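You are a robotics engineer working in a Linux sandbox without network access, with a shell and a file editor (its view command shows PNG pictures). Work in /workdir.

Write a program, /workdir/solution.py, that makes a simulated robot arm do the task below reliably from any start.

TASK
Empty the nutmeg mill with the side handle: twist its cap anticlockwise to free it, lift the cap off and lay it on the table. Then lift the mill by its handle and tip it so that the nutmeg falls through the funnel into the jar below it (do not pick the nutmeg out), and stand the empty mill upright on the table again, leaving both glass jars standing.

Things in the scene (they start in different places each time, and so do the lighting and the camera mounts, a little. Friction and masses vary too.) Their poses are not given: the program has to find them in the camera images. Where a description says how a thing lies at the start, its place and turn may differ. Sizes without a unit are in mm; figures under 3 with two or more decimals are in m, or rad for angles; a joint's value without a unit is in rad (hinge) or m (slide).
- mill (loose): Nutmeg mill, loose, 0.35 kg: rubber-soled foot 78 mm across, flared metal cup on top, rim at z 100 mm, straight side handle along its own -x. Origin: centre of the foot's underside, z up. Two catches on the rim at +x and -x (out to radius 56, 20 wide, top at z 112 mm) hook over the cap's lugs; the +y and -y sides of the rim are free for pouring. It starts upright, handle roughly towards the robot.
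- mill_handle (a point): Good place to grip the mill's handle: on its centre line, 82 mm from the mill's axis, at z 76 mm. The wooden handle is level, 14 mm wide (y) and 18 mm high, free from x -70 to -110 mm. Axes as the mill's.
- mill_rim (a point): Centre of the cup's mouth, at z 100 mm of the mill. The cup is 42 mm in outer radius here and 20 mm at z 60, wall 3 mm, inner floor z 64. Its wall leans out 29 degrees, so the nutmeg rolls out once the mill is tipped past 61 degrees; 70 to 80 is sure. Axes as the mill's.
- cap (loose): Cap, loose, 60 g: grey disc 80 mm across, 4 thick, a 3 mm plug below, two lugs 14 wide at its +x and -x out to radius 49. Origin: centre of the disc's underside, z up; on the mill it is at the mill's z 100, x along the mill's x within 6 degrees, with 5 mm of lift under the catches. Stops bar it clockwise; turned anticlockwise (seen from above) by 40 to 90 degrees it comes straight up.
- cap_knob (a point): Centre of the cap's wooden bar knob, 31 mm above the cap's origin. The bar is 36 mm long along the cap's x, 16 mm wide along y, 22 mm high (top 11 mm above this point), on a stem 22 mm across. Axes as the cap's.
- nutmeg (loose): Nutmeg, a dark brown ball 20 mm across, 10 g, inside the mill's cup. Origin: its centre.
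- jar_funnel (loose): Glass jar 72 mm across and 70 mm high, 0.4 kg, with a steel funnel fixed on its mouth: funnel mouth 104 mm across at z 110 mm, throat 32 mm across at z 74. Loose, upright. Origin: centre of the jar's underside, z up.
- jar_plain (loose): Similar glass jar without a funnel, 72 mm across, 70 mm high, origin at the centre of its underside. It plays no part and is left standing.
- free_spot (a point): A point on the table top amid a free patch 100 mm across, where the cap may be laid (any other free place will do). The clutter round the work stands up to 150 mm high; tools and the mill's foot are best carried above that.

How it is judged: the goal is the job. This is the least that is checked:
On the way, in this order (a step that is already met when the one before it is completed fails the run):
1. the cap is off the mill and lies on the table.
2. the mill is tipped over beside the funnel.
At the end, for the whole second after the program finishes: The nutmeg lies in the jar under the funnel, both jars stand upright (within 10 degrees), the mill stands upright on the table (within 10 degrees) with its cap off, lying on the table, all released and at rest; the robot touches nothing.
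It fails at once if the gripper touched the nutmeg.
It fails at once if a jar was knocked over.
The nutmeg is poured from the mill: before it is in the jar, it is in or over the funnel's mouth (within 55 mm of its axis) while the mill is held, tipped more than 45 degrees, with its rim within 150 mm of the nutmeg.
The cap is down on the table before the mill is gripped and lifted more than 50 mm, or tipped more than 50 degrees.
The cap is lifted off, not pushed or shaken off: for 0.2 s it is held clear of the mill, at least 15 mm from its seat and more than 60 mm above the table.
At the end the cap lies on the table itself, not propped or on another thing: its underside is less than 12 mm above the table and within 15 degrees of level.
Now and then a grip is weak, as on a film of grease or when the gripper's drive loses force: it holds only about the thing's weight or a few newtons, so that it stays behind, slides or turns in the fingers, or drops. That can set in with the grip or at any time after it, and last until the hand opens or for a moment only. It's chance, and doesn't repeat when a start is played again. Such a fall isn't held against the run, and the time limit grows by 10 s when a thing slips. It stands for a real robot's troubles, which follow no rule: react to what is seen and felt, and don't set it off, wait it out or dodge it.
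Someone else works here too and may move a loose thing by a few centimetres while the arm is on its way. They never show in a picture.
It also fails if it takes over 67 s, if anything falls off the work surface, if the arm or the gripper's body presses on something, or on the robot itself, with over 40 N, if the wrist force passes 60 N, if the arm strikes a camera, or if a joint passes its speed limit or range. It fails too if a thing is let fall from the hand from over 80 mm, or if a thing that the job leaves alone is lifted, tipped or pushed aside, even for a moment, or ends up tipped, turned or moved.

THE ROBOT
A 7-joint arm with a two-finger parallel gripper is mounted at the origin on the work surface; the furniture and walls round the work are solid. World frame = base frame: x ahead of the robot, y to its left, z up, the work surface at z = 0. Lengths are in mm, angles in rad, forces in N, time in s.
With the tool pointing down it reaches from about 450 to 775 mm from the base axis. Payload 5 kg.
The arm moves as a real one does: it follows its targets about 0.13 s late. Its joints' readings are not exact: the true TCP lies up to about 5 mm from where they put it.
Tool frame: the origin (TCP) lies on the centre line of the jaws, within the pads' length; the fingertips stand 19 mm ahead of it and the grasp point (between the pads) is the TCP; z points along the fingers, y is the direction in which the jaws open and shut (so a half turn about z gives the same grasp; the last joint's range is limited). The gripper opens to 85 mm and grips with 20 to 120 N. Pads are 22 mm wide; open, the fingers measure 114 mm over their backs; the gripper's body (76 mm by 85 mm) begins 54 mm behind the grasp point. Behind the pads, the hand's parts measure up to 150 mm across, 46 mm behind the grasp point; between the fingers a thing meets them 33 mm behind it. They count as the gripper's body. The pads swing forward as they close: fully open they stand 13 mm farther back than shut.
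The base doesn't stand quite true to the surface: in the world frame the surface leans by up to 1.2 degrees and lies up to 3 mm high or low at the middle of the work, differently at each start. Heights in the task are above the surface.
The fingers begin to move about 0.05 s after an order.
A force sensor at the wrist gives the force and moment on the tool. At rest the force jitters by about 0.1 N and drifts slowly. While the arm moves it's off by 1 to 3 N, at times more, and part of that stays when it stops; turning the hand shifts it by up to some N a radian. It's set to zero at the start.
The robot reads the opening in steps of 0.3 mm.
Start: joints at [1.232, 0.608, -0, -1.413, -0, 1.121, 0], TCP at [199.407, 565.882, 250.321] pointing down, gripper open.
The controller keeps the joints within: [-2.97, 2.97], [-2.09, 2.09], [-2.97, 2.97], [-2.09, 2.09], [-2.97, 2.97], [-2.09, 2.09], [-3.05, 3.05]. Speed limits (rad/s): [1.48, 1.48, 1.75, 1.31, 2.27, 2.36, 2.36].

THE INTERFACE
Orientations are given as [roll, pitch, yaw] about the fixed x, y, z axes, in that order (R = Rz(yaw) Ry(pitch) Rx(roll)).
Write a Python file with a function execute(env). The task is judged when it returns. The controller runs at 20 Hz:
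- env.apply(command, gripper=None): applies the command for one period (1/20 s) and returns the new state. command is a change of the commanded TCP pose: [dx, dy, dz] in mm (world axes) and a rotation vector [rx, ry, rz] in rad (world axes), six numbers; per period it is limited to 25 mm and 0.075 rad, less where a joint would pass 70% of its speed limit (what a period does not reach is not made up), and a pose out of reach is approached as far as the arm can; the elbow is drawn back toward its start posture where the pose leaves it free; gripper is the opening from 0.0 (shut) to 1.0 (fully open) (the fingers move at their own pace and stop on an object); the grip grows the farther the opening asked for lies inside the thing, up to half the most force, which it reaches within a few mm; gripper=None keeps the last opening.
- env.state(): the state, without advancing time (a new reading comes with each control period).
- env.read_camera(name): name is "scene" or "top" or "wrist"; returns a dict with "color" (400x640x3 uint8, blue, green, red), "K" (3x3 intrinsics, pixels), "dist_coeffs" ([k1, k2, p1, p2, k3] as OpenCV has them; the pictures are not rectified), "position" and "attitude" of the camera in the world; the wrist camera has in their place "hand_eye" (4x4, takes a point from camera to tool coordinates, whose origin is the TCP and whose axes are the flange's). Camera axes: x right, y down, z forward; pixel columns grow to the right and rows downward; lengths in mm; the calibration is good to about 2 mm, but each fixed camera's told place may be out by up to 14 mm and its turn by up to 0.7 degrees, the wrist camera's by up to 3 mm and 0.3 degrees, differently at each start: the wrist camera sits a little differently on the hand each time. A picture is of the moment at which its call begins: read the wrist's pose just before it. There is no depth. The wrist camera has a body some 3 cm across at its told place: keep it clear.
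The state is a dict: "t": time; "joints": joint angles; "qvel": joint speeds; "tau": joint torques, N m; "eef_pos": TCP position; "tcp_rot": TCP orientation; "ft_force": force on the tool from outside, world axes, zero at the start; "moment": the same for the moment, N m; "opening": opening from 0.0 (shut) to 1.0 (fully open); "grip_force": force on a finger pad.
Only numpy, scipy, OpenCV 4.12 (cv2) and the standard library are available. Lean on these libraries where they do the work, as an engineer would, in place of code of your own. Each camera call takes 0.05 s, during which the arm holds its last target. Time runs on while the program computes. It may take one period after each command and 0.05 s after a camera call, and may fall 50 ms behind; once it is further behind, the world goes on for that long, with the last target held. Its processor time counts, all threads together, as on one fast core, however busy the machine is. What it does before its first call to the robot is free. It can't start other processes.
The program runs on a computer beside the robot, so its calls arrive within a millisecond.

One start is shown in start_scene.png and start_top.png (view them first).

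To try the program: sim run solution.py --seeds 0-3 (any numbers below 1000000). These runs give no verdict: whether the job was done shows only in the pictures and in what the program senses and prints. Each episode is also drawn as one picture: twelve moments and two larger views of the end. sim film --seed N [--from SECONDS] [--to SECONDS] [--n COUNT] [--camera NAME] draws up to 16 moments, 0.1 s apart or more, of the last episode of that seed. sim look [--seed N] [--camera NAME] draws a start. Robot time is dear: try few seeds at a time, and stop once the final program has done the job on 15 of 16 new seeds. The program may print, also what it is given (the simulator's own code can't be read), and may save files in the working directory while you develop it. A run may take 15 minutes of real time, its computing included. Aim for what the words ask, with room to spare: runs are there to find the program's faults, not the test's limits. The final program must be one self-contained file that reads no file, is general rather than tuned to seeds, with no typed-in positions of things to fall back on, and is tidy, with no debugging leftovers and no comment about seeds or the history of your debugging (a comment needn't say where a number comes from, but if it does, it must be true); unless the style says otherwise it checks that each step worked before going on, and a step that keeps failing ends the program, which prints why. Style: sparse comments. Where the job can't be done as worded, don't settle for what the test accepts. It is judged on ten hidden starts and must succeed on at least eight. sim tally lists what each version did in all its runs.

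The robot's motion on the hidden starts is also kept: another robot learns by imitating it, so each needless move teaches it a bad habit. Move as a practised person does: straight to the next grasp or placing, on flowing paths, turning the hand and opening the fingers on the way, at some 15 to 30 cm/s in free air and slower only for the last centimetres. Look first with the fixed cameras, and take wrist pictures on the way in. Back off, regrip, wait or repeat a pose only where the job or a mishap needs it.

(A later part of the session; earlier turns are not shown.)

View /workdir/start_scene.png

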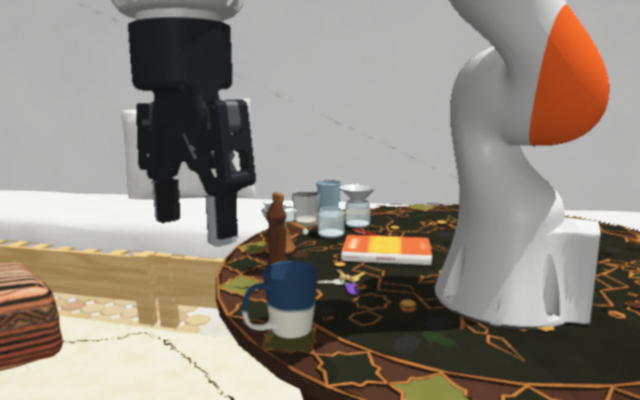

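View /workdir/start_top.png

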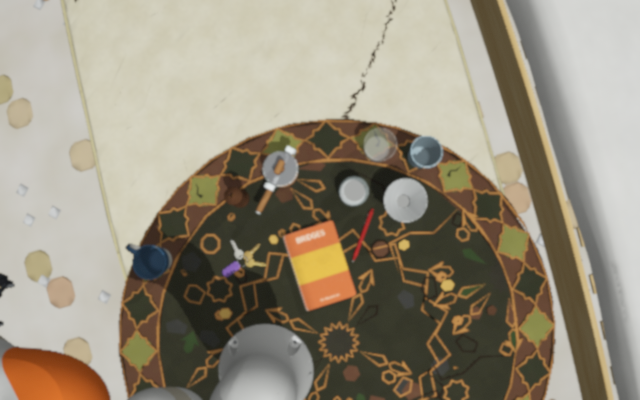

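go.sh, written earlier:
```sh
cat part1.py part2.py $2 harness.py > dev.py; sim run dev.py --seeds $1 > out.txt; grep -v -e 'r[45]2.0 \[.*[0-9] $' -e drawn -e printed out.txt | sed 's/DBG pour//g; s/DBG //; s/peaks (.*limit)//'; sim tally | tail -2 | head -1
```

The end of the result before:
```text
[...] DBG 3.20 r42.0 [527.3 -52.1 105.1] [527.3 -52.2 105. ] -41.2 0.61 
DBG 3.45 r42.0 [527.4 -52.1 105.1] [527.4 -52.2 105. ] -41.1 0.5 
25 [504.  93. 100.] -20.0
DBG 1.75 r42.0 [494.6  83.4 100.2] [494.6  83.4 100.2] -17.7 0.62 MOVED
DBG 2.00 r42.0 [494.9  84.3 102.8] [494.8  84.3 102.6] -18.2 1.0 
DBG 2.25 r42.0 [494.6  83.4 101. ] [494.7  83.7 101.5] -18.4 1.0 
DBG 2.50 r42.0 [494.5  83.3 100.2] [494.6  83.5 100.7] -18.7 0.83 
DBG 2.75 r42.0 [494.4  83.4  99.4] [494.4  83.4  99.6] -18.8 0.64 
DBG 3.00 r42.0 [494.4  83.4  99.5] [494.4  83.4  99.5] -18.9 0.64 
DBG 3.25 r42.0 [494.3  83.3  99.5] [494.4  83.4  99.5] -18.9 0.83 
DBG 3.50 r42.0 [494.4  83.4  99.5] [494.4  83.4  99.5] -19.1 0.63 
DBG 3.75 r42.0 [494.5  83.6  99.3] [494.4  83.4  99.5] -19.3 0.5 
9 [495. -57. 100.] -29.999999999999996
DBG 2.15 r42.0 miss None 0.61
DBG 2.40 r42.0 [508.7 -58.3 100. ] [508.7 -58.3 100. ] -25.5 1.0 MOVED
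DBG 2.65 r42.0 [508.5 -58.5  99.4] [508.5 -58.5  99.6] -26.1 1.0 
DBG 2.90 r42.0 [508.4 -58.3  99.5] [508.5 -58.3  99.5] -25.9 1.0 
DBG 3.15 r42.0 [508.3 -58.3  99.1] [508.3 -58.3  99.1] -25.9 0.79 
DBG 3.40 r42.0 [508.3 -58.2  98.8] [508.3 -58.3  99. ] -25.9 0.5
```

```bash
cd /workdir; cat part1.py; cat go.sh
```

```bash
cd /workdir; sed -n 1,330p part2.py
```

```bash
cd /workdir; sed -n '331,$p' part2.py
```

```text
"""Uncap the nutmeg mill, pour the nutmeg into the funnel jar and stand the mill down again."""
from collections import deque
from itertools import product

import cv2
import numpy as np
from scipy.ndimage import maximum_filter
from scipy.optimize import least_squares
from scipy.spatial.transform import Rotation

cv2.setNumThreads(1)

# Sizes in mm. Heights are above the table.
RIM_R, RIM_Z, FOOT_R, CATCH_Z = 42.0, 100.0, 39.0, 112.0
HANDLE_X, HANDLE_Z = -84.0, 76.0
CAP_R, CAP_T, KNOB_Z = 40.0, 4.0, 36.0
FUNNEL_R, FUNNEL_Z = 52.0, 110.0
CLUTTER_Z, VESSEL_Z, FLAT_Z = 150.0, 112.0, 30.0
STROKE = 85.0
UP = np.array([0.0, 0.0, 1.0])
LOG = np.log(np.arange(256) + 8.0).astype(np.float32)


class Failure(Exception):
    pass


def rot(axes, angles):
    return Rotation.from_euler(axes, angles).as_matrix()


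def wrap(a, period=2 * np.pi):
    return (a + period / 2) % period - period / 2


def box(xs, ys, zs):
    return np.array(list(product(xs, ys, zs)), float)


def circle(n):
    a = np.arange(n) * 2 * np.pi / n
    return np.c_[np.cos(a), np.sin(a), np.zeros(n)]


def plane(centre, half, step, axes=np.eye(3)):
    s = np.arange(-half, half + step / 2, step)
    return centre + s[:, None, None] * axes[:, 0] + s[None, :, None] * axes[:, 1]


class View:
    """A picture with its camera pose. 'cool' (steel, glass) and 'red' (wood) ignore shadows."""

    def __init__(self, shot, state=None, sweep=0.0):
        self.sweep = sweep  # sideways speed of the camera, which blurs the picture
        self.K, self.dist = shot["K"], shot["dist_coeffs"]
        self.bgr = shot["color"]
        log = cv2.LUT(cv2.GaussianBlur(self.bgr, (5, 5), 0.8), LOG)
        self.cool, self.red, self.light = cv2.split(
            cv2.transform(log, np.float32([[1, -0.5, -0.5], [0, -1, 1], [0, 0, 1]])))
        self.metal = self.cool + 0.2 * np.minimum(self.light - 4.8, 0)  # glare greys the dark table
        self.open = np.ones(self.cool.shape, np.float32)
        if state is None:
            self.R, self.t = rot("xyz", shot["attitude"]), shot["position"]
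            return
        self.hand, self.tcp = rot("xyz", state["tcp_rot"]), np.array(state["eef_pos"])
        self.R = self.hand @ shot["hand_eye"][:3, :3]
        self.t = self.hand @ shot["hand_eye"][:3, 3] + self.tcp
        gap = state["opening"] * STROKE / 2
        self.hide(box((-22, 22), (-75, 75), (-70, -32)) @ self.hand.T + self.tcp)
        for s in (-1, 1):
            finger = np.r_[box((-14, 14), (s * (gap - 3), s * (gap + 12)), (21,)),
                           box((-18, 18), (s * (gap - 3), s * (gap + 36)), (-32,))]
            self.hide(finger @ self.hand.T + self.tcp)

    def hide(self, corners):
        cv2.fillConvexPoly(self.open, cv2.convexHull(self.project(corners).astype(np.int32)), 0)

    def project(self, points):
        p = (points - self.t) @ self.R
        x = np.clip(p[..., :2] / np.maximum(p[..., 2:], 1.0), -2, 2)
        r2 = np.minimum(x[..., :1] ** 2 + x[..., 1:] ** 2, 1.5)
        x = x * (1 + r2 * (self.dist[0] + r2 * self.dist[1]))
        return (x * self.K.diagonal()[:2] + self.K[:2, 2]).astype(np.float32)

    def sample(self, points, *images):
        """The images' values at an array of world points, then the weight 'is in sight'."""
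        uv = self.project(points)
        flat = uv.reshape(len(uv), -1, 2)
        return [cv2.remap(im, flat, None, cv2.INTER_LINEAR).reshape(uv.shape[:-1] + im.shape[2:])
                for im in images + (self.open,)]


def ring_scores(view, grid, step, radius):
    """Share of a circle about each grid point that is steel inside and something warmer outside."""
    cool, seen = view.sample(grid, view.metal)
    seen = cv2.erode((seen > 0.99).astype(np.float32), np.ones((3, 3)))
    cool = cv2.GaussianBlur(np.clip(cool, -0.3, 0.1), (0, 0), 0.9)
    gx, gy = cv2.Sobel(cool, -1, 0, 1), cv2.Sobel(cool, -1, 1, 0)
    scale = seen / np.maximum(np.hypot(gx, gy), 0.2)
    n = int(radius / step) + 2
    x, y = np.mgrid[-n:n + 1, -n:n + 1] * step
    r = np.hypot(x, y) + 1e-6
    band = np.maximum(1 - abs(r - radius) / step, 0)
    band /= band.sum()

    def around(image, kernel):
        return cv2.filter2D(image, -1, kernel, borderType=cv2.BORDER_CONSTANT)

    inward = -around(gx * scale, band * x / r) - around(gy * scale, band * y / r)
    return inward / np.maximum(around(seen, band), 0.55)


def fit_ring(view, guess, radius, reach, z_error=8.0, axes=np.eye(3)):
    """Centre of a steel disc or mouth within 'reach' of the guess, or None."""
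    step = 2.0
    grid = plane(guess, step * int((reach + radius) / step + 3), step, axes)
    score = ring_scores(view, grid, step, radius)
    score[np.linalg.norm(grid - guess, axis=2) > reach] = -1
    centre = grid[np.unravel_index(score.argmax(), score.shape)]
    spokes, normal = circle(90) @ axes.T, axes[:, 2]
    for span in (5.0, 2.5):
        s = np.arange(-span - 2, span + 2.1, 0.25)
        points = centre + spokes[:, None] * (radius + s)[:, None]
        cool, bgr, seen = view.sample(points, view.metal, view.bgr)
        bgr = cv2.GaussianBlur(bgr.astype(np.float32), (7, 1), 1.5)
        contrast = np.linalg.norm(bgr[:, 10:-6] - bgr[:, 6:-10], axis=2)
        drop = cool[:, 2:-14] - cool[:, 14:-2]
        edge = np.sqrt(contrast) * np.clip(drop, 0, 0.3) * (cool[:, 2:-14] > -0.22)
        i, j = np.arange(len(spokes)), edge.argmax(1)
        good = (seen.min(1) > 0.99) & (drop[i, j] > 0.05) & (edge[i, j] > 0)
        if good.sum() < 16:
            return None
        rays = points[i, j + 8][good] - view.t
        rays /= (rays @ normal)[:, None]

        def misfit(c):
            hits = view.t + rays * ((c - view.t) @ normal)
            return np.r_[np.linalg.norm(hits - c, axis=1) - radius, (c - guess) @ normal / z_error]

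        fit = least_squares(misfit, centre, loss="cauchy", f_scale=0.7, max_nfev=12, ftol=1e-3)
        centre = fit.x
    inliers = (abs(fit.fun[:-1]) < 1.0).sum()
    return centre if inliers >= max(16, 0.55 * (seen.min(1) > 0.99).sum()) else None


def steel(view, points):
    cool, seen = view.sample(points, view.cool)
    return np.clip((cool + 0.2) / 0.15, 0, 1), seen


def wood(view, points):
    cool, red, seen = view.sample(points, view.cool, view.red)
    return np.clip(np.minimum(-(cool + 0.15) / 0.25, (red - 0.05) / 0.15), 0, 1), seen


def shape_scores(view, centres, yaws, parts):
    """Per centre and yaw, how well parts (material, points, sign) match the picture."""
    turns = rot("z", yaws)
    total = 0
    for material, points, sign in parts:
        world = np.einsum("yij,pj->ypi", turns, points)[:, None] + centres[None, :, None]
        value, seen = material(view, world)
        total = total + sign * ((value - 0.5) * seen).mean(2).T
    return total


def best_yaw(view, centre, yaws, parts):
    score = shape_scores(view, centre[None], yaws, parts)[0]
    weight = np.maximum(score - score.max() + 0.06, 0) * (abs(yaws - yaws[score.argmax()]) < 0.2)
    return weight @ yaws / weight.sum(), score.max()


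# Points about the rim's centre, in the mill's axes. The stops widen each catch clockwise.
STOP_SKEW = rot("z", 0.035)
ALONG_HANDLE = np.arange(-108, -71, 4.0)
MILL_SHAPE = [(wood, box(ALONG_HANDLE, (-6, -4, -2, 0, 2, 4, 6), (-20,)), 1),
              (wood, box(ALONG_HANDLE, (-12, -10, -8, 8, 10, 12), (-20,)), -0.7),
              (steel, box((-54, -52, -50, 50, 52, 54), np.arange(-9, 10, 2.0), (11,)) @ STOP_SKEW, 1),
              (steel, box((-54, -51, 51, 54), (-16, -14, -12, 12, 14, 16), (11,)) @ STOP_SKEW, -0.5)]
CUP_INSIDE = np.concatenate([circle(n) * r + (z - RIM_Z) * UP for n, r, z in
                             ((6, 4, 74), (12, 10, 74), (18, 17, 76), (24, 25, 86), (28, 32, 96))])


def holds_nutmeg(view, rim, axes=np.eye(3)):
    warmth, seen = view.sample(rim + CUP_INSIDE[None] @ axes.T, view.red - view.cool)
    warmth = warmth[seen > 0.99]
    return (warmth > np.median(warmth) + 0.13).sum() >= 2


def match_knob(view, top):
    """Heading of the wooden knob on a disc with its top face at 'top', and the overlap (0..1)."""
    def outline(*solids):
        mask = np.zeros(view.cool.shape, np.uint8)
        for points in solids:
            cv2.fillConvexPoly(mask, cv2.convexHull(np.rint(view.project(points + top)).astype(np.int32)), 1)
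        return mask

    stem = np.r_[circle(12) * 11, circle(12) * 11 + 16 * UP]
    bar = box((-17.5, 17.5), (-7.5, 7.5), (16, 38))
    region = (outline(circle(24) * (CAP_R - 3), circle(24) * 20 + 38 * UP) > 0) & (view.open > 0.5)
    brown = (view.red[region] > 0.15) & (view.cool[region] < -0.25)
    yaws = np.radians(np.arange(0, 180, 5.0))
    shapes = np.array([outline(stem, bar @ turn.T)[region] > 0 for turn in rot("z", yaws)])
    overlap = (shapes & brown).sum(1) / np.maximum((shapes | brown).sum(1), 1)
    return yaws[overlap.argmax()], overlap.max()


def find_cap(view, below):
    """Top face's centre and heading of a cap lying at any height round the table point 'below'."""
    rings = []
    for z in np.arange(CAP_T, 130, 12):
        grid = plane(below + z * UP, 210, 3.0)
        score = ring_scores(view, grid, 3.0, CAP_R)
        at = peaks(score, 4, 15)
        knob = wood(view, grid[at][:, None] + box((-5, 0, 5), (-5, 0, 5), (30,)))[0].mean(1) if len(at[0]) else 0
        rings += zip(score[at] + knob, map(tuple, grid[at]))
    best = 0.55, None
    for _, guess in sorted(rings, reverse=True)[:5]:
        top = fit_ring(view, np.array(guess), CAP_R, 4, z_error=20)
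        if top is not None:
            yaw, overlap = match_knob(view, top)
            if overlap > best[0]:
                best = overlap, (top, yaw)
    return best[1]


def peaks(score, count, size):
    rows, cols = np.nonzero((score == maximum_filter(score, size)) & (score > 0.15))
    order = np.argsort(-score[rows, cols])[:count]
    return rows[order], cols[order]


class Table:
    """A plan of the table from the top camera."""
    STEP = 3.0

    def __init__(self, top):
        self.top = top
        self.grid = np.dstack(np.mgrid[150:800:self.STEP, -750:600:self.STEP, 0:1][..., 0])
        bgr, seen = top.sample(self.grid, top.bgr)
        blue = bgr[..., 0]
        dark = (blue < cv2.threshold(blue[seen > 0], 0, 1, cv2.THRESH_OTSU)[0]) & (seen > 0.99)
        dark = cv2.morphologyEx(dark.astype(np.uint8), cv2.MORPH_OPEN, np.ones((7, 7)))
        outline = max(cv2.findContours(dark, cv2.RETR_EXTERNAL, cv2.CHAIN_APPROX_SIMPLE)[0],
                      key=cv2.contourArea)
        self.inset = self.depth(cv2.fillConvexPoly(dark * 0, cv2.convexHull(outline), 1))
        self.radius = np.linalg.norm(self.grid, axis=2)
        self.work = (self.inset > 10) & (self.radius > 380)
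        self.votes = np.zeros(self.grid[::2, ::2].shape[:2])
        self.voters = self.votes + 0.3
        self.layers = []

    def depth(self, mask):
        return cv2.distanceTransform(mask.astype(np.uint8), cv2.DIST_L2, 5) * self.STEP

    def rings(self, radius, z, count):
        grid = self.grid + z * UP
        score = ring_scores(self.top, grid, self.STEP, radius) * self.work
        at = peaks(score, count, 15)
        return grid[at], score[at]

    def find_mill(self):
        centres, score = self.rings(RIM_R + 1, RIM_Z, 8)
        yaws = np.radians(np.arange(-100, 101, 2.0))
        knob = wood(self.top, centres[:, None] + box((-5, 0, 5), (-5, 0, 5), (35,)))[0].mean(1)
        score = shape_scores(self.top, centres, yaws, MILL_SHAPE) + (score + knob)[:, None]
        i, j = np.unravel_index(score.argmax(), score.shape)
        if score[i, j] < 1.2:
            raise Failure("the top camera shows no mill")
        return centres[i], yaws[j]

    def find_funnel(self, mill):
        centres, score = self.rings(FUNNEL_R + 1, FUNNEL_Z, 6)
        cone = np.concatenate([circle(24) * r for r in (25, 36, 46)])
        score = score + steel(self.top, centres[:, None] + cone)[0].mean(1)
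        score[np.linalg.norm(centres - mill, axis=1) < 60] = 0
        if score.max() < 1.2:
            raise Failure("the top camera shows no funnel")
        return centres[score.argmax()]

    def align(self, view):
        """Correct the top camera's place by matching the table's pattern in a wrist picture."""
        n = 12
        r, c = self.cell(view.t[None] + view.R[:, 2] * view.t[2])
        rows, cols = slice(max(r[0] - 50, n), r[0] + 50), slice(max(c[0] - 70, n), c[0] + 70)
        near, seen = view.sample(self.grid[rows, cols], view.red)
        mask = ((seen > 0.99) & (self.inset[rows, cols] > 5)).astype(np.float32)
        if mask.sum() < 3000:
            return False
        wide = self.grid[rows.start - n:rows.stop + n, cols.start - n:cols.stop + n]
        match = cv2.matchTemplate(self.top.sample(wide, self.top.red)[0],
                                  cv2.GaussianBlur(near, (0, 0), 1), cv2.TM_CCOEFF_NORMED, mask=mask)
        _, quality, _, (j, i) = cv2.minMaxLoc(match)
        if quality < 0.5:
            return False
        self.shift = np.array([n - i, n - j, 0]) * self.STEP
        self.top.t = self.top.t + self.shift
        self.inset = np.roll(self.inset, (n - i, n - j), (0, 1))
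        return True

    def cell(self, points):
        index = np.rint((points[..., :2] - self.grid[0, 0, :2]) / self.STEP).astype(int)
        index = np.clip(index, 0, np.array(self.inset.shape) - 1)
        return index[..., 0], index[..., 1]

    def note_post(self, view, weight=1.0):
        """Votes for a dark wooden post, too like the table to be told from any one picture."""
        brown = np.clip((view.red - 0.15) / 0.25, 0, 1) * np.clip((5.0 - view.light) / 0.3, 0, 1)
        slices = [view.sample(self.grid[::2, ::2] + z * UP, brown) for z in (15, 45, 75, 105, 130)]
        brown, seen = np.moveaxis(np.array(slices), 1, 0)
        self.votes += weight * cv2.blur((brown * seen).mean(0), (4, 4))
        self.voters += weight * cv2.blur(seen.mean(0), (4, 4))

    def map_clutter(self, mill, funnel):
        """Distance maps, each with its height, of all but the mill and the funnel jar."""
        top = self.top
        blue = top.light + top.cool - top.red / 2
        steel_cool, steel_blue, _ = map(np.median, top.sample(funnel + circle(24)[None] * 36, top.cool, blue))
        cool, blue, _ = top.sample(self.grid + 60 * UP, top.cool - steel_cool, blue - steel_blue)
        vessel = ((cool > -0.02) | (cool > -0.3) & (blue > -0.45)) & (self.inset > 20)
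        for centre in (mill, funnel):
            vessel &= np.linalg.norm(self.grid[..., :2] - centre[:2], axis=2) > 66
        vessel = cv2.morphologyEx(vessel.astype(np.uint8), cv2.MORPH_OPEN, np.ones((5, 5)))
        red, light, _ = top.sample(self.grid + 15 * UP, top.red, top.light)
        flat = ((red > 0.44) & (light > 4.7) | (light > 5.3)) & (self.inset > 100)
        flat = cv2.morphologyEx(flat.astype(np.uint8), cv2.MORPH_OPEN, np.ones((6, 6))) | (red > 0.65)
        self.layers = [(self.depth(vessel == 0) - 14, VESSEL_Z), (self.depth(flat == 0) - 6, FLAT_Z)]
        self.note_post(self.top)
        self.post = self.find_post(mill)

    def find_post(self, mill):
        grid = self.grid[::2, ::2]
        score = self.votes / self.voters * (self.inset[::2, ::2] > 20) * self.work[::2, ::2]
        score[np.linalg.norm(grid[..., :2] - mill[:2], axis=2) < 55] = 0
        return grid[np.unravel_index(score.argmax(), score.shape)]

    def clearance(self, points, cylinders=()):
        """Least distance from points (last axis but one) to the clutter and the given cylinders."""
        at = self.cell(points)
        gaps = [np.maximum(field[at], points[..., 2] - top) for field, top in self.layers]
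        for centre, radius, top in ((self.post, 23, 130), (self.post, 13, CLUTTER_Z), *cylinders):
            side = np.hypot(points[..., 0] - centre[0], points[..., 1] - centre[1]) - radius
            gaps.append(np.maximum(side, points[..., 2] - top))
        return np.min(gaps, axis=(0, -1))
cat part1.py part2.py $2 harness.py > dev.py; sim run dev.py --seeds $1 > out.txt; grep -v -e 'r[45]2.0 \[.*[0-9] $' -e drawn -e printed out.txt | sed 's/DBG pour//g; s/DBG //; s/peaks (.*limit)//'; sim tally | tail -2 | head -1
```

```text


def hand_points(gap):
    """Outline of the hand, its camera and the wrist, in tool axes."""
    g, knuckle = gap / 2, 62 + gap / 14
    levels = [(12, g + 12, 19), (14, g + 20, -12), (15, g + 33, -38),
              (13, (g + 33 + knuckle) / 2, -58), (13, knuckle, -78)]
    return np.concatenate(
        [box((-x, 0, x), (-y, -y / 2, y / 2, y), (z,)) for x, y, z in levels]
        + [circle(12) * r + z * UP for r, z in
           ((43, -54), (43, -100), (50, -150), (62, -200), (80, -250), (80, -310))]
        + [box((53, 73, 93), (-33, -13, 7), (-104, -140))])


CAP_POINTS = np.r_[circle(12) * 46, circle(6) * 20] - 3 * UP
MILL_POINTS = np.r_[circle(16) * FOOT_R, circle(6) * 20, circle(8) * 26 + 50 * UP,
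                    circle(12) * RIM_R + RIM_Z * UP, box((-56, 56), (-10, 10), (95, CATCH_Z)),
                    box((-80, -115), (0,), (67,))]


def pose(point, yaw, roll=0.0, pitch=0.0):
    """Hand pose: TCP, heading, roll about the heading, pitch about the line of the jaws."""
    return np.r_[point, yaw, roll, pitch]


def attitude(q):
    return Rotation.from_euler("ZXY", q[..., 3:]) * Rotation.from_euler("x", np.pi)


def at_height(q, z):
    return np.r_[q[:2], z, q[3:]]


def placed(points, q):
    """Tool points in the world, for one pose or for each of several."""
    return points @ np.swapaxes(attitude(q).as_matrix(), -1, -2) + q[..., None, :3]


def wrist_centre(q):
    return placed(-280.0 * UP[None], q)[..., 0, :]


def in_reach(q):
    span = np.linalg.norm(wrist_centre(q) - 360 * UP, axis=-1)
    return (span > 416) & (span < 790)


class Arm:
    """Follows legs (goal, mm/s, rad/s); a moving average rounds the corners and ramps the speed."""
    TICK = 0.025
    WINDOW = np.hanning(20)[1:-1] / np.hanning(20).sum()
    LAG = np.array([0.02, 0.26, 0.35, 0.2, 0.1, 0.04, 0.03])  # the arm's measured impulse response

    def __init__(self, env):
        self.env, self.state = env, env.state()
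        self.gap, self.shot_at, self.owed = STROKE, -1.0, 0
        self.sent = self.measured()
        self.history = np.tile(self.sent, (len(self.LAG), 1))
        self.halt()

    @property
    def now(self):
        return self.state["t"]

    @property
    def opening(self):
        return self.state["opening"] * STROKE

    @property
    def weak(self):
        return self.state["grip_force"] < 15

    def measured(self):
        turn = Rotation.from_euler("xyz", self.state["tcp_rot"]) * Rotation.from_euler("x", np.pi)
        return np.r_[self.state["eef_pos"], turn.as_euler("ZXY")]

    def halt(self, q=None):
        self.lead = self.sent if q is None else q
        self.trail = deque([self.lead] * len(self.WINDOW), len(self.WINDOW))

    def freeze(self):
        """Stop at once, where the hand is now."""
        self.halt(self.measured())

    def brake(self):
        """Slow down along the present line of travel."""
        self.lead = 2 * self.sent - self.history[2]
        self.trail.clear()
        self.trail.extend(np.linspace(2 * self.sent - self.lead, self.lead, 8))
        self.trail.extendleft([self.trail[0]] * 5)
        self.trail.extend([self.lead] * 5)

    def look(self):
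        self.shot_at, self.owed = self.now, 1
        state, sweep = self.env.state(), np.hypot(*(self.history[1] - self.history[4])[:2]) / 0.15
        return View(self.env.read_camera("wrist"), state, sweep)

    def send(self, q):
        turn = (attitude(q) * attitude(self.sent).inv()).as_rotvec()
        before = self.now
        self.state = self.env.apply(np.r_[q[:3] - self.sent[:3], turn], self.gap / STROKE)
        held = max(round((self.now - before) * 20) - 1, 0)
        self.history = np.vstack([q, *[self.sent] * held, self.history])[:len(self.LAG)]
        # The controller drops what one period cannot do; that shows as a lasting error.
        error = self.measured() - self.LAG @ self.history
        slack = np.repeat([0.5, 0.003], 3) + 0.06 * abs(self.history[0] - self.history[4])
        self.history += 0.4 * (error - np.clip(error, -slack, slack))
        self.sent = self.history[0].copy()

    def step(self, legs=(), ticks=2):
        """One control period along the legs; returns how many of them it finished."""
        done = 0
        for _ in range(ticks + self.owed):
            left = self.TICK
            while left > 0 and done < len(legs):
                goal, speed, spin = legs[done]
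                way = goal - self.lead
                need = max(np.linalg.norm(way[:3]) / speed, np.linalg.norm(way[3:]) / spin,
                           np.linalg.norm(wrist_centre(goal) - wrist_centre(self.lead)) / 320, 1e-9)
                self.lead = self.lead + way * min(1, left / need)
                done += need <= left
                left -= need
            self.trail.append(self.lead)
        self.owed = 0
        self.send(self.WINDOW @ np.array(self.trail))
        return done

    def follow(self, route, feel=None, see=None, every=0.25, stop=True):
        """Run along a route (legs, or a function giving them) until feel() or see(view) has news."""
        done = rest = 0
        while True:
            legs = route() if callable(route) else route
            # A picture holds the arm for a period, which the steps on either side make up.
            picture = see and rest < 5 and self.now - self.shot_at > every - 0.06
            done += self.step(legs[min(done, len(legs) - 1):], 3 if picture else 2)
            news = (feel and feel()) or (picture and see(self.look()))
            if news:
                return news
            rest += done >= len(legs)
            if rest and (not stop or rest > 7 and abs(self.lead - self.sent).max() < 0.7):
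                return None

    def glance(self):
        self.step(ticks=3)
        return self.look()

    def shut(self):
        self.gap = 0.0
        openings = []
        while len(openings) < 4 or (openings[-3] - openings[-1] > 0.7 and len(openings) < 30):
            self.step()
            openings.append(self.opening)

    def release(self, gap):
        self.gap = gap
        for _ in range(3):
            self.step()


class Track:
    """Running estimate of a round thing that someone may move."""

    def __init__(self, centre, radius, yaw=0.0, least_seen=0.4):
        self.centre, self.radius, self.yaw, self.least_seen = centre, radius, yaw, least_seen
        self.height, self.weight, self.yaw_weight = centre[2], 0.0, 0.1
        self.seen_at = -np.inf
        self.doubtful = np.zeros(3)

    def update(self, view, now, reach=56):
        """Takes in a picture; returns whether the thing is no longer where it was."""
        def in_sight(centre):
            return view.sample(centre + circle(24) * self.radius)[0].mean()

        ray = self.centre - view.t
        share = in_sight(self.centre)
        if share < self.least_seen or np.hypot(*ray[:2]) > -1.1 * ray[2]:
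            return False
        found = fit_ring(view, self.centre, self.radius, reach,
                         0.5 if view.sweep > 130 else 8.0 if share > 0.45 else 3.0)
        if found is None or abs(found[2] - self.height) > 16:
            print(f"DBG {now:.2f} r{self.radius} miss", found, round(float(share), 2))
            return False
        share = max(in_sight(found), 0.1)
        moved = np.hypot(*(found - self.centre)[:2]) > (8 if self.weight else 12)
        if moved and share < 0.45 and np.hypot(*(found - self.doubtful)[:2]) > 5:
            self.doubtful = found  # a short arc may be a neighbour's: wait for a second picture
            print(f"DBG {now:.2f} r{self.radius} doubt", found, round(float(share), 2))
            return False
        if moved:
            self.weight, self.yaw_weight = 0.0, 0.1 * self.yaw_weight
        sharp = 1 / (1 + (view.sweep / 100) ** 2)
        weight = sharp ** 2 * share ** 4 * (ray[2] / (ray @ ray)) ** 2
        self.weight = 0.7 * self.weight + weight
        self.centre = self.centre + (found - self.centre) * weight / self.weight
        self.seen_at = now
        if self.radius == RIM_R:
            yaw, score = best_yaw(view, found, self.yaw + np.radians(np.arange(-35, 35, 0.5)), MILL_SHAPE)
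            if score > 0.2:
                weight = sharp * score ** 4
                self.yaw_weight = 0.7 * self.yaw_weight + weight
                self.yaw += (yaw - self.yaw) * weight / self.yaw_weight
        print(f"DBG {now:.2f} r{self.radius}", found.round(1), self.centre.round(1), round(np.degrees(self.yaw), 1), round(float(share), 2), "MOVED" * int(moved))
        return moved


FAST, BRISK, SLOW, TOUCH = 270.0, 170.0, 70.0, 12.0
SPIN = 0.9
KNOB_GAP, HANDLE_GAP = 42.0, 34.0
TWIST = np.radians(62)
CARRY = CLUTTER_Z + 17


class Job:
    def __init__(self, env):
        self.arm = Arm(env)
        self.table = Table(View(env.read_camera("top")))
        self.table.note_post(View(env.read_camera("scene")))
        centre, yaw = self.table.find_mill()
        self.mill = Track(centre, RIM_R, yaw)
        self.funnel = Track(self.table.find_funnel(centre), FUNNEL_R, least_seen=0.12)
        self.first_seen = [centre, self.funnel.centre]
        self.aligned = False
        self.floor = 0.0
        self.loose_cap = None   # its track, once it has left its seat
        self.cap_turn = 0.0     # its heading on its seat, from the mill's
        self.hold = HANDLE_X, 0.0
        self.sag = 0.0
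        self.poured = False

    def clearance(self, points, mill=False):
        things = [(self.funnel.centre, FUNNEL_R, FUNNEL_Z)] + [(self.mill.centre, 56, CATCH_Z)] * mill
        return self.table.clearance(points - self.floor * UP, things)

    def crossing_height(self, points, start, end, lowest):
        """Lowest TCP height at which the given tool points pass from above start to above end."""
        way = np.linspace(start, end, 14)
        for z in np.arange(lowest, CLUTTER_Z + 75, 12) + self.floor:
            way[:, 2] = z
            if self.clearance(placed(points, way)).min() > 17:
                break
        return z

    def survey(self, view):
        if not self.aligned and self.table.align(view):
            self.aligned = True
            self.first_seen = [p + self.table.shift for p in self.first_seen]
            for track, centre in zip((self.mill, self.funnel), self.first_seen):
                if not track.weight:
                    track.centre = centre
        elif self.aligned:
            self.table.note_post(view)

    def reach_for(self, track, grasp, hover, on_move=None):
        """Come down on a grasp from the height 'hover', steering by the wrist camera."""
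        arm = self.arm

        def away():
            return np.hypot(*(arm.sent - grasp())[:2])

        def route():
            q = grasp()
            return rise + [(at_height(q, hover), FAST, SPIN),
                           (at_height(q, q[2] + 28), BRISK, SPIN), (q, SLOW, SPIN)]

        def see(view):
            moved = track.update(view, arm.now)
            if self.table.layers or view.tcp[2] < 170:
                self.funnel.update(view, arm.now)
            else:
                self.survey(view)
            if moved and on_move:
                on_move()
            return moved and descending()

        def descending():
            return arm.lead[2] < min(hover - 1, arm.sent[2] + 1) and away() < 90

        track.weight, track.yaw_weight = 0.1 * track.weight, min(track.yaw_weight, 0.05)
        for _ in range(4):
            rise = [(at_height(arm.lead, hover), FAST, SPIN)] * int(arm.lead[2] < hover - 1)
            if away() > 350:
                arm.follow(route, lambda: away() < 350)
            if arm.follow(route, lambda: np.linalg.norm(arm.state["ft_force"]) > 18 and descending(), see):
                arm.freeze()
            elif arm.now - track.seen_at < 1.2:
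                return
        raise Failure("the wrist camera cannot fix what is to be gripped")

    # The cap

    def knob_grasp(self):
        if self.loose_cap:
            return pose(self.loose_cap.centre + (KNOB_Z - CAP_T) * UP, self.loose_cap.yaw)
        return pose(self.mill.centre + KNOB_Z * UP, self.mill.yaw + self.cap_turn)

    def cap_spot(self):
        """Hand pose for laying the cap down: near, with room for cap and hand."""
        table, start = self.table, self.mill.centre
        fit = (table.inset > 58) & (table.radius > 432)
        spots = table.grid[::3, ::3][fit[::3, ::3]] + self.floor * UP
        handle = start + rot("z", self.mill.yaw) @ [HANDLE_X, 0, 0]
        room = np.minimum(self.clearance(spots[:, None], mill=True) - 46,
                          np.linalg.norm((spots - handle)[:, :2], axis=1) - 80)
        cost = 0.05 * np.linalg.norm(spots - start, axis=1) - 0.3 * np.minimum(table.inset[table.cell(spots)], 80)
        keep = np.argsort(cost - np.minimum(room, 35))[:40]
        options = []
        for turn in np.radians([30, 0, 60, 90, -30]):
            qs = np.array([pose(p + (KNOB_Z + 4) * UP, self.mill.yaw + turn) for p in spots[keep]])
            free = np.minimum(self.clearance(placed(hand_points(KNOB_GAP)[12:], qs), mill=True), room[keep])
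            score = np.minimum(free, 25) - cost[keep] - 4 * abs(turn - TWIST / 2)
            options += zip(score, free, map(tuple, qs))
        _, free, q = max(options)
        print("DBG spot", np.round(q, 1), free)
        if free < 3:
            raise Failure("there is no free place for the cap")
        return np.array(q)

    def untwist(self, unloaded):
        """Turn the cap clear of the catches; it floats meanwhile, or it would drag the mill round."""
        arm, mill = self.arm, self.mill
        seat = arm.lead[2]
        z = seat + 2.5

        def feel():
            if self.cap_lost():
                return "lost"
            if arm.state["eef_pos"][2] > z - 1 and arm.state["ft_force"][2] > unloaded + 5:
                return "seated"

        for _ in range(5):
```

```text
            q = at_height(arm.lead, z)
            turned = q + pose([0, 0, 0], max(mill.yaw + TWIST - q[3], 0))
            news = arm.follow([(q, 20, SPIN), (turned, SLOW, SPIN)], feel, stop=False)
            if news == "lost":
                return False
            if news:
                print("DBG seated", arm.now)
                arm.brake()
                z += 2.5
                continue
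            view = arm.glance()
            yaws = np.arange(mill.yaw - 0.12, max(arm.measured()[3], mill.yaw) + 0.25, 0.015)
            yaw, score = best_yaw(view, mill.centre, yaws, MILL_SHAPE)
            print("DBG twist", np.degrees([yaw, mill.yaw, arm.measured()[3]]).round(1), score)
            if yaw - mill.yaw > np.radians(12):
                mill.yaw, mill.yaw_weight = yaw, 0.0
            elif arm.weak:
                print("The grip on the knob is weak: taking it anew.")
                arm.release(KNOB_GAP - 10)
                arm.follow([(at_height(arm.lead, seat), 20, SPIN)])
                arm.shut()
                z = seat + 2.5
            else:
                return True
        raise Failure("the cap could not be twisted free")

    def cap_lost(self):
        return not 10 < self.arm.opening < 26

    def touch_down(self, spot):
        """Lower the cap until the table takes it; returns whether it did."""
        arm, forces = self.arm, []

        def feel():
            if self.cap_lost():
                return "lost"
            forces.append(arm.state["ft_force"][2])
            if arm.state["eef_pos"][2] < spot[2] + 45 and arm.state["grip_force"] > 12 and len(forces) % 2:
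                # A light grip lets the knob slide on contact; the arm itself is stiff.
                arm.gap = max(arm.gap + 0.7, arm.opening)
            creeping = arm.history[1, 2] - arm.sent[2] < 1.2
            if len(forces) > 3 and forces[-1] - np.median(forces[-10:]) > (2.5 if creeping else 7.0):
                return "touched"

        news = arm.follow([(at_height(spot, spot[2] + dz), speed, SPIN)
                              for dz, speed in ((22, BRISK), (6, SLOW), (-12, TOUCH))], feel)
        arm.halt(at_height(arm.sent, arm.state["eef_pos"][2] + 0.5))
        print("DBG touch", arm.now, news, arm.measured()[2] - spot[2], arm.state["grip_force"], arm.gap, np.round(forces[-6:], 1))
        return news == "touched"

    def cap_slide(self, view):
        """How far the cap has slid down in the fingers."""
        expected = view.tcp - (KNOB_Z - CAP_T) * UP
        top = fit_ring(view, expected, CAP_R, 8, z_error=12)
        print("DBG slide", None if top is None else expected - top)
        return 0.0 if top is None or expected[2] - top[2] < 4 else expected[2] - top[2]

    def move_cap(self):
        """One try at taking the cap to the table; returns whether it was seen to lie there."""
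        arm = self.arm
        arm.gap = KNOB_GAP
        self.reach_for(self.loose_cap or self.mill, self.knob_grasp, self.floor + 205)
        unloaded, arm.gap = arm.state["ft_force"][2], 0.0
        arm.step()
        if not self.table.layers:
            self.floor = self.mill.centre[2] - RIM_Z
            self.funnel.centre = np.r_[self.funnel.centre[:2], self.floor + FUNNEL_Z]
            self.table.map_clutter(*self.first_seen)
            print("DBG post", self.table.post, self.aligned)
            arm.step()
        spot = self.cap_spot()
        arm.shut()
        print("DBG grip", arm.now, arm.opening)

        if self.cap_lost() or not (self.loose_cap or self.untwist(unloaded)):
            return False
        q = arm.lead
        load = np.r_[hand_points(16), CAP_POINTS * [1, 1, -1] + KNOB_Z * UP]
        z = self.crossing_height(load, q, spot, max(CATCH_Z + KNOB_Z + 24, q[2] + 25))
        legs = [(at_height(q, q[2] + 12), SLOW, SPIN), (at_height(q, z), BRISK, SPIN),
                (at_height(spot, z), FAST, SPIN), (at_height(spot, spot[2] + 45), 220, SPIN)]
        if arm.follow(legs, self.cap_lost, stop=False):
            return False
        spot[2] += self.cap_slide(arm.glance())
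        if not self.touch_down(spot):
            return False
        arm.release(HANDLE_GAP)
        arm.follow([(at_height(spot, self.floor + CATCH_Z + 20), FAST, SPIN)], stop=False)
        top = fit_ring(arm.glance(), np.r_[spot[:2], self.floor + CAP_T + 3], CAP_R, 20)
        print("DBG laid", top)
        return top is not None and top[2] < self.floor + 17

    def recover_cap(self):
        """Find the cap after a mishap; returns whether it lies on the table."""
        arm = self.arm
        arm.brake()
        arm.gap = KNOB_GAP
        here = arm.lead
        back = -rot("z", here[3])[:, 0]
        for z, shift in ((215, 0), (300, 0), (300, 70)):
            q = at_height(here + pose(back * shift, 0), self.floor + z)
            arm.follow([(at_height(arm.lead, max(arm.lead[2], self.floor + 200)), BRISK, SPIN), (q, FAST, SPIN)])
            view = arm.look()
            found = find_cap(view, np.r_[q[:2], self.floor])
            if found:
                break
        else:
            raise Failure("the cap slipped and is not to be seen the right way up")
        top, yaw = found
        print("DBG cap found", top, np.degrees(yaw))
        if np.hypot(*(top - self.mill.centre)[:2]) < 6:
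            self.loose_cap = None
            self.cap_turn = wrap(yaw - self.mill.yaw - TWIST / 2, np.pi) + TWIST / 2
            return False
        self.loose_cap = Track(top, CAP_R, here[3] + wrap(yaw - here[3], np.pi))
        return top[2] < self.floor + 14

    def uncap(self):
        for _ in range(4):
            if self.move_cap() or self.recover_cap():
                return
            print("The cap is not on the table yet: gripping it again.")
        raise Failure("the cap could not be taken to the table")

    # The mill

    def handle_grasp(self):
        x, pitch = self.hold
        point = self.mill.centre + rot("z", self.mill.yaw) @ [x, 0, HANDLE_Z - RIM_Z]
        return pose(point, self.mill.yaw, 0, pitch)

    def choose_hold(self):
        """Place and slant of the grip on the handle that keep the hand off the neighbours."""
        options = []
        for rank, (x, pitch) in enumerate([(0, 0), (0, -8), (-5, 6), (-8, 0), (0, -16), (-8, -12), (-9, 11)]):
            self.hold = HANDLE_X + x, np.radians(pitch)
            q = self.handle_grasp()
            way = np.linspace(q, at_height(q, q[2] + 80), 6)
            free = self.clearance(placed(hand_points(HANDLE_GAP), way)).min()
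            options.append((min(free, 10) - 0.3 * rank - 100 * (not in_reach(q)), self.hold))
        print("DBG hold", [round(float(o[0]), 1) for o in options])
        self.hold = max(options)[1]

    def held_mill(self, view, sag=0.0):
        """Rim centre and axes of the mill in the hand, if it has sagged by that angle."""
        x, pitch = self.hold
        axes = view.hand @ rot("x", np.pi) @ rot("y", sag - pitch)
        return view.tcp + axes @ [-x, 0, RIM_Z - HANDLE_Z], axes

    def measure_sag(self, view, sags, slide=8):
        """How far the cup has swung down about the pads, or None if its rim is not seen."""
        def score(sag):
            rim, axes = self.held_mill(view, sag)
            n = int(slide / 2)
            return ring_scores(view, plane(rim, 48 + slide, 2.0, axes), 2.0, RIM_R)[24:25 + 2 * n, 24:25 + 2 * n].max()

        sag = max(sags, key=score)
        rim, axes = self.held_mill(view, sag)
        found = fit_ring(view, rim, RIM_R, slide + 2, 12, axes)
        if found is None:
            return None
        expected, actual = (np.array([rim, found]) - view.tcp) @ axes
        return sag + np.arctan2(expected[2], expected[0]) - np.arctan2(actual[2], actual[0])

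    def pour_poses(self, yaw, side, level, tilts):
        """Hand poses that keep the lip over the funnel and the foot at 'level' while the mill tips."""
        x, pitch = self.hold
        tilts = np.radians(tilts)
        lip_z = level + RIM_Z * np.cos(np.minimum(tilts, np.radians(73)))
        lip = self.funnel.centre + rot("z", yaw) @ [0, side * 5, 0] + (lip_z - FUNNEL_Z)[:, None] * UP
        angles = np.c_[np.full(len(tilts), yaw), side * tilts, np.full(len(tilts), pitch)]
        return np.c_[lip + rot("ZX", angles[:, :2]) @ [x, side * RIM_R, HANDLE_Z - RIM_Z], angles]

    def pour_level(self, yaw, side):
        """Lowest level of the foot at which mill and hand pass over the neighbours."""
        x, pitch = self.hold
        mill = (MILL_POINTS - [x, 0, HANDLE_Z]) @ attitude(pose([0, 0, 0], 0, 0, pitch)).as_matrix()
        load = np.r_[hand_points(14), mill]
        rise = self.funnel.centre[2] - FUNNEL_Z - self.floor
        for level in (98, VESSEL_Z + 15, VESSEL_Z + 26):
            qs = self.pour_poses(yaw, side, level, [54, 62, 70, 80])
            if self.clearance(placed(load, qs) - rise * UP).min() > 13:
                return level
        return CARRY

    def plan_pour(self, home):
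        bearing = np.arctan2(*self.funnel.centre[1::-1])
        options = []
        for side, yaw in product((1, -1), bearing + np.radians([-36, -18, 0, 18, 36])):
            level = self.pour_level(yaw, side)
            qs = self.pour_poses(yaw, side, level, [40, 60, 85])
            cost = level + 200 * (level == CARRY) + 0.2 * np.linalg.norm(qs[1, :3] - home[:3]) + 50 * abs(yaw - home[3])
            options.append((cost + 1000 * (not in_reach(qs).all()), yaw, side))
            print("DBG pour", side, round(np.degrees(yaw)), level, round(options[-1][0]), end="; ")
        print()
        return min(options)[1:]

    def lever(self):
        """Moment of the load about the level line across the handle, N m."""
        return self.arm.state["moment"] @ rot("z", self.arm.sent[3])[:, 1]

    def carry_and_pour(self, home, yaw, side, unloaded):
        """Lift the mill, empty it and bring it back above its place; returns any mishap."""
        arm, funnel, levers = self.arm, self.funnel, []
        high = at_height(home, home[2] + CARRY + 3)

        def slipped():
            lift = arm.state["eef_pos"][2] - home[2]
            if lift > 2.5:
                levers.append(self.lever() - unloaded)
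            n = 2 if lift < 70 else 9  # sideways acceleration upsets the moment for a while
            if arm.opening < 7 or arm.weak or len(levers) >= n and max(levers[-n:]) < 0.13:
                return "the mill slipped"

        def sagged(view):
            if view.hand[2, 2] < -0.9 and view.tcp[2] > home[2] + 15:
                sag = self.measure_sag(view, np.radians([0, 12, 24]))
                pass
                self.sag = self.sag if sag is None else sag
                if abs(self.sag) > np.radians(11):
                    return "the mill turned in the fingers"

        def steer(view):
            news = sagged(view)
            rim, axes = self.held_mill(view)
            view.hide(rim + circle(16) @ axes.T * (RIM_R + 3))
            funnel.update(view, arm.now)
            return news

        def emptied(view):
            self.poured = view.hand[2, 2] > -0.42 and not holds_nutmeg(view, *self.held_mill(view))
            if view.hand[2, 2] < -0.38:
                steer(view)
            return self.poured

        def near():
            return self.pour_poses(yaw, side, CARRY, [42])[0]

        def tipping(tilts):
            return lambda: [(q, BRISK, 0.65 if tilt < 58 else 0.4)
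                            for tilt, q in zip(tilts, self.pour_poses(yaw, side, level, tilts))]

        def crossing():
            # The mill stays nearly upright until the camera has the funnel in view.
            q = near()
            share = 1 - 120 / max(np.linalg.norm((q - high)[:2]), 120)
            via = high + (q - high) * share * [1, 1, 1, 1, 0.15, 1]
            return [(high, 220, SPIN), (via, FAST, 0.8), (q, FAST, 0.8)]

        start = arm.now
        mishap = (arm.follow([(at_height(home, home[2] + 15), 55, SPIN), (at_height(home, home[2] + 110), 220, SPIN)],
                             slipped, stop=False)
                  or arm.follow(crossing, slipped, steer, 0.3, stop=False))
        if not mishap and funnel.seen_at < start:
            ahead = pose(rot("z", yaw) @ [40, -25 * side, 25], 0, -0.3 * side)
            mishap = (arm.follow([(near() + ahead, BRISK, 0.8)], slipped, steer)
                      or arm.follow(lambda: [(near(), BRISK, 0.8)], slipped, steer, stop=False))
            mishap = mishap or (funnel.seen_at < start and "the funnel was not seen")
        if mishap:
            return mishap
        level = self.pour_level(yaw, side)
        news = (arm.follow(tipping([56, 64, 72, 80]), slipped, emptied)
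                or arm.follow(tipping([88, 96]), slipped, emptied))
        print("DBG poured", arm.now, level, np.degrees(arm.measured()[4]))
        if not self.poured:
            return news or "the nutmeg stayed in the cup"
        self.make_room(home)
        legs = [(self.pour_poses(yaw, side, level, [60])[0], BRISK, 0.8), (near(), BRISK, 0.8),
                (at_height(home, high[2]), FAST, 0.8)]
        return arm.follow(legs, slipped, stop=False) or sagged(arm.glance())

    def make_room(self, home):
        """Shift the mill's place if the funnel jar has been moved up to it meanwhile."""
        apart = (self.mill.centre - self.funnel.centre) * [1, 1, 0]
        shift = apart * max((FUNNEL_R + RIM_R + 14) / np.linalg.norm(apart) - 1, 0)
        home[:3] += shift
        self.mill.centre = self.mill.centre + shift

    def rocked(self, home, angle):
        """Hand pose at which the mill at 'home' is tilted by that angle over its foot's far edge."""
        grip = np.array([self.hold[0] - FOOT_R, 0, HANDLE_Z])
        return home + pose(rot("z", home[3]) @ (rot("y", angle) @ grip - grip), 0)

    def stand(self, home, sag, last=0.01, careful=False):
        """Set the mill on its place. One that hangs askew is rolled upright on its foot."""
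        arm = self.arm
        q = self.rocked(home, max(sag, last))
        legs = [(at_height(q, q[2] + dz), speed, SPIN) for dz, speed in ((50 if careful else 25, 220), (4, SLOW))
                if arm.lead[2] > q[2] + dz]
        legs += [(self.rocked(home, a), 25 + 50 * a, SPIN) for a in np.linspace(max(sag, last), last, 6)]
        if arm.opening < 7 or arm.follow(
                legs, lambda: arm.opening < 7 or np.linalg.norm(arm.state["ft_force"]) > 20):
            arm.freeze()
        arm.release(HANDLE_GAP)

    def hang(self, otherwise):
        sag = self.measure_sag(self.arm.look(), np.radians(np.arange(-6, 75, 5)), 18)
        print("DBG hang", sag and np.degrees(sag), self.lever(), np.degrees(otherwise))
        return otherwise if sag is None else sag

    def put_back(self, home):
        """Set the mill down after a mishap, however it now hangs."""
        arm = self.arm
        lift = arm.state["eef_pos"][2] - home[2]
        if lift < 70:
            arm.freeze()
            if lift < 15 or arm.opening < 7:
                return self.stand(home, 0.0)
            arm.step()
            arm.step()
            arm.freeze()
            arm.step()
            sags = np.linspace(0, 1, 20)
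            sag = self.hang(np.interp(arm.lead[2], [self.rocked(home, a)[2] for a in sags], sags))
            q = self.rocked(home, sag)
            if q[2] > arm.lead[2] - 10:
                # Its foot is on the table: roll it back from there until it falls upright by itself.
                return self.stand(home + pose((arm.lead - q)[:3], 0), sag, max(sag - 0.35, 0.01))
        else:
            arm.brake()
        above = np.hypot(*(arm.lead - home)[:2]) < 6
        z = max(arm.lead[2], home[2] + 85) if above else home[2] + CARRY + 70
        if arm.follow([(at_height(arm.lead, z), 220, SPIN), (at_height(home, z), FAST, 0.8)],
                      lambda: arm.opening < 7):
            return self.stand(home, 0.0)
        sag = self.hang(np.interp(self.lever(), [0.0, 0.14, 0.28], [1.0, 0.65, 0.0]))
        return self.stand(home, sag, careful=True)

    def empty(self):
        arm, mill = self.arm, self.mill
        for _ in range(4):
            self.choose_hold()
            z = self.crossing_height(hand_points(HANDLE_GAP), arm.lead, self.handle_grasp(), CATCH_Z + 40)
            arm.gap = HANDLE_GAP
            self.reach_for(mill, self.handle_grasp, z, self.choose_hold)
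            home, unloaded, self.sag = arm.lead.copy(), self.lever(), 0.0
            arm.gap = 0.0
            arm.step()
            yaw, side = self.plan_pour(home)
            arm.shut()
            if arm.weak and arm.opening > 9:
                print("The grip on the handle is weak: taking it anew.")
                arm.release(HANDLE_GAP)
                arm.shut()
            print("DBG grip", arm.now, arm.opening)
            if 9 < arm.opening < 20:
                mishap = self.carry_and_pour(home, yaw, side, unloaded)
            else:
                mishap = "the fingers missed the handle"
            if mishap:
                print(f"Mishap at {arm.now:.1f} s: {mishap}.")
                self.put_back(home)
            else:
                self.stand(home, self.sag)
            view = self.check_standing(home)
            if self.poured:
                return
            if not holds_nutmeg(view, mill.centre):
                raise Failure("the nutmeg was spilled")
        raise Failure("the mill could not be emptied")

    def check_standing(self, home):
        """Draw the hand off and see that the mill stands; returns the picture that shows it."""
        arm, mill = self.arm, self.mill
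        q, high = at_height(arm.lead, max(arm.lead[2], home[2] + 70)), max(arm.lead[2], self.floor + 260)
        for goals, reach in (([q], 56), ([at_height(q, high), at_height(home, high)], 130)):
            arm.follow([(goal, BRISK, SPIN) for goal in goals])
            view = arm.look()
            mill.update(view, arm.now, reach)
            if mill.seen_at == arm.now:
                return view
        raise Failure("the mill is not to be seen standing upright")


def execute(env):
    try:
        job = Job(env)
        job.uncap()
        job.empty()
        print("Done: the cap is off, the nutmeg poured and the mill standing.")
    except Failure as reason:
        print(f"Stopped: {reason}.")
```

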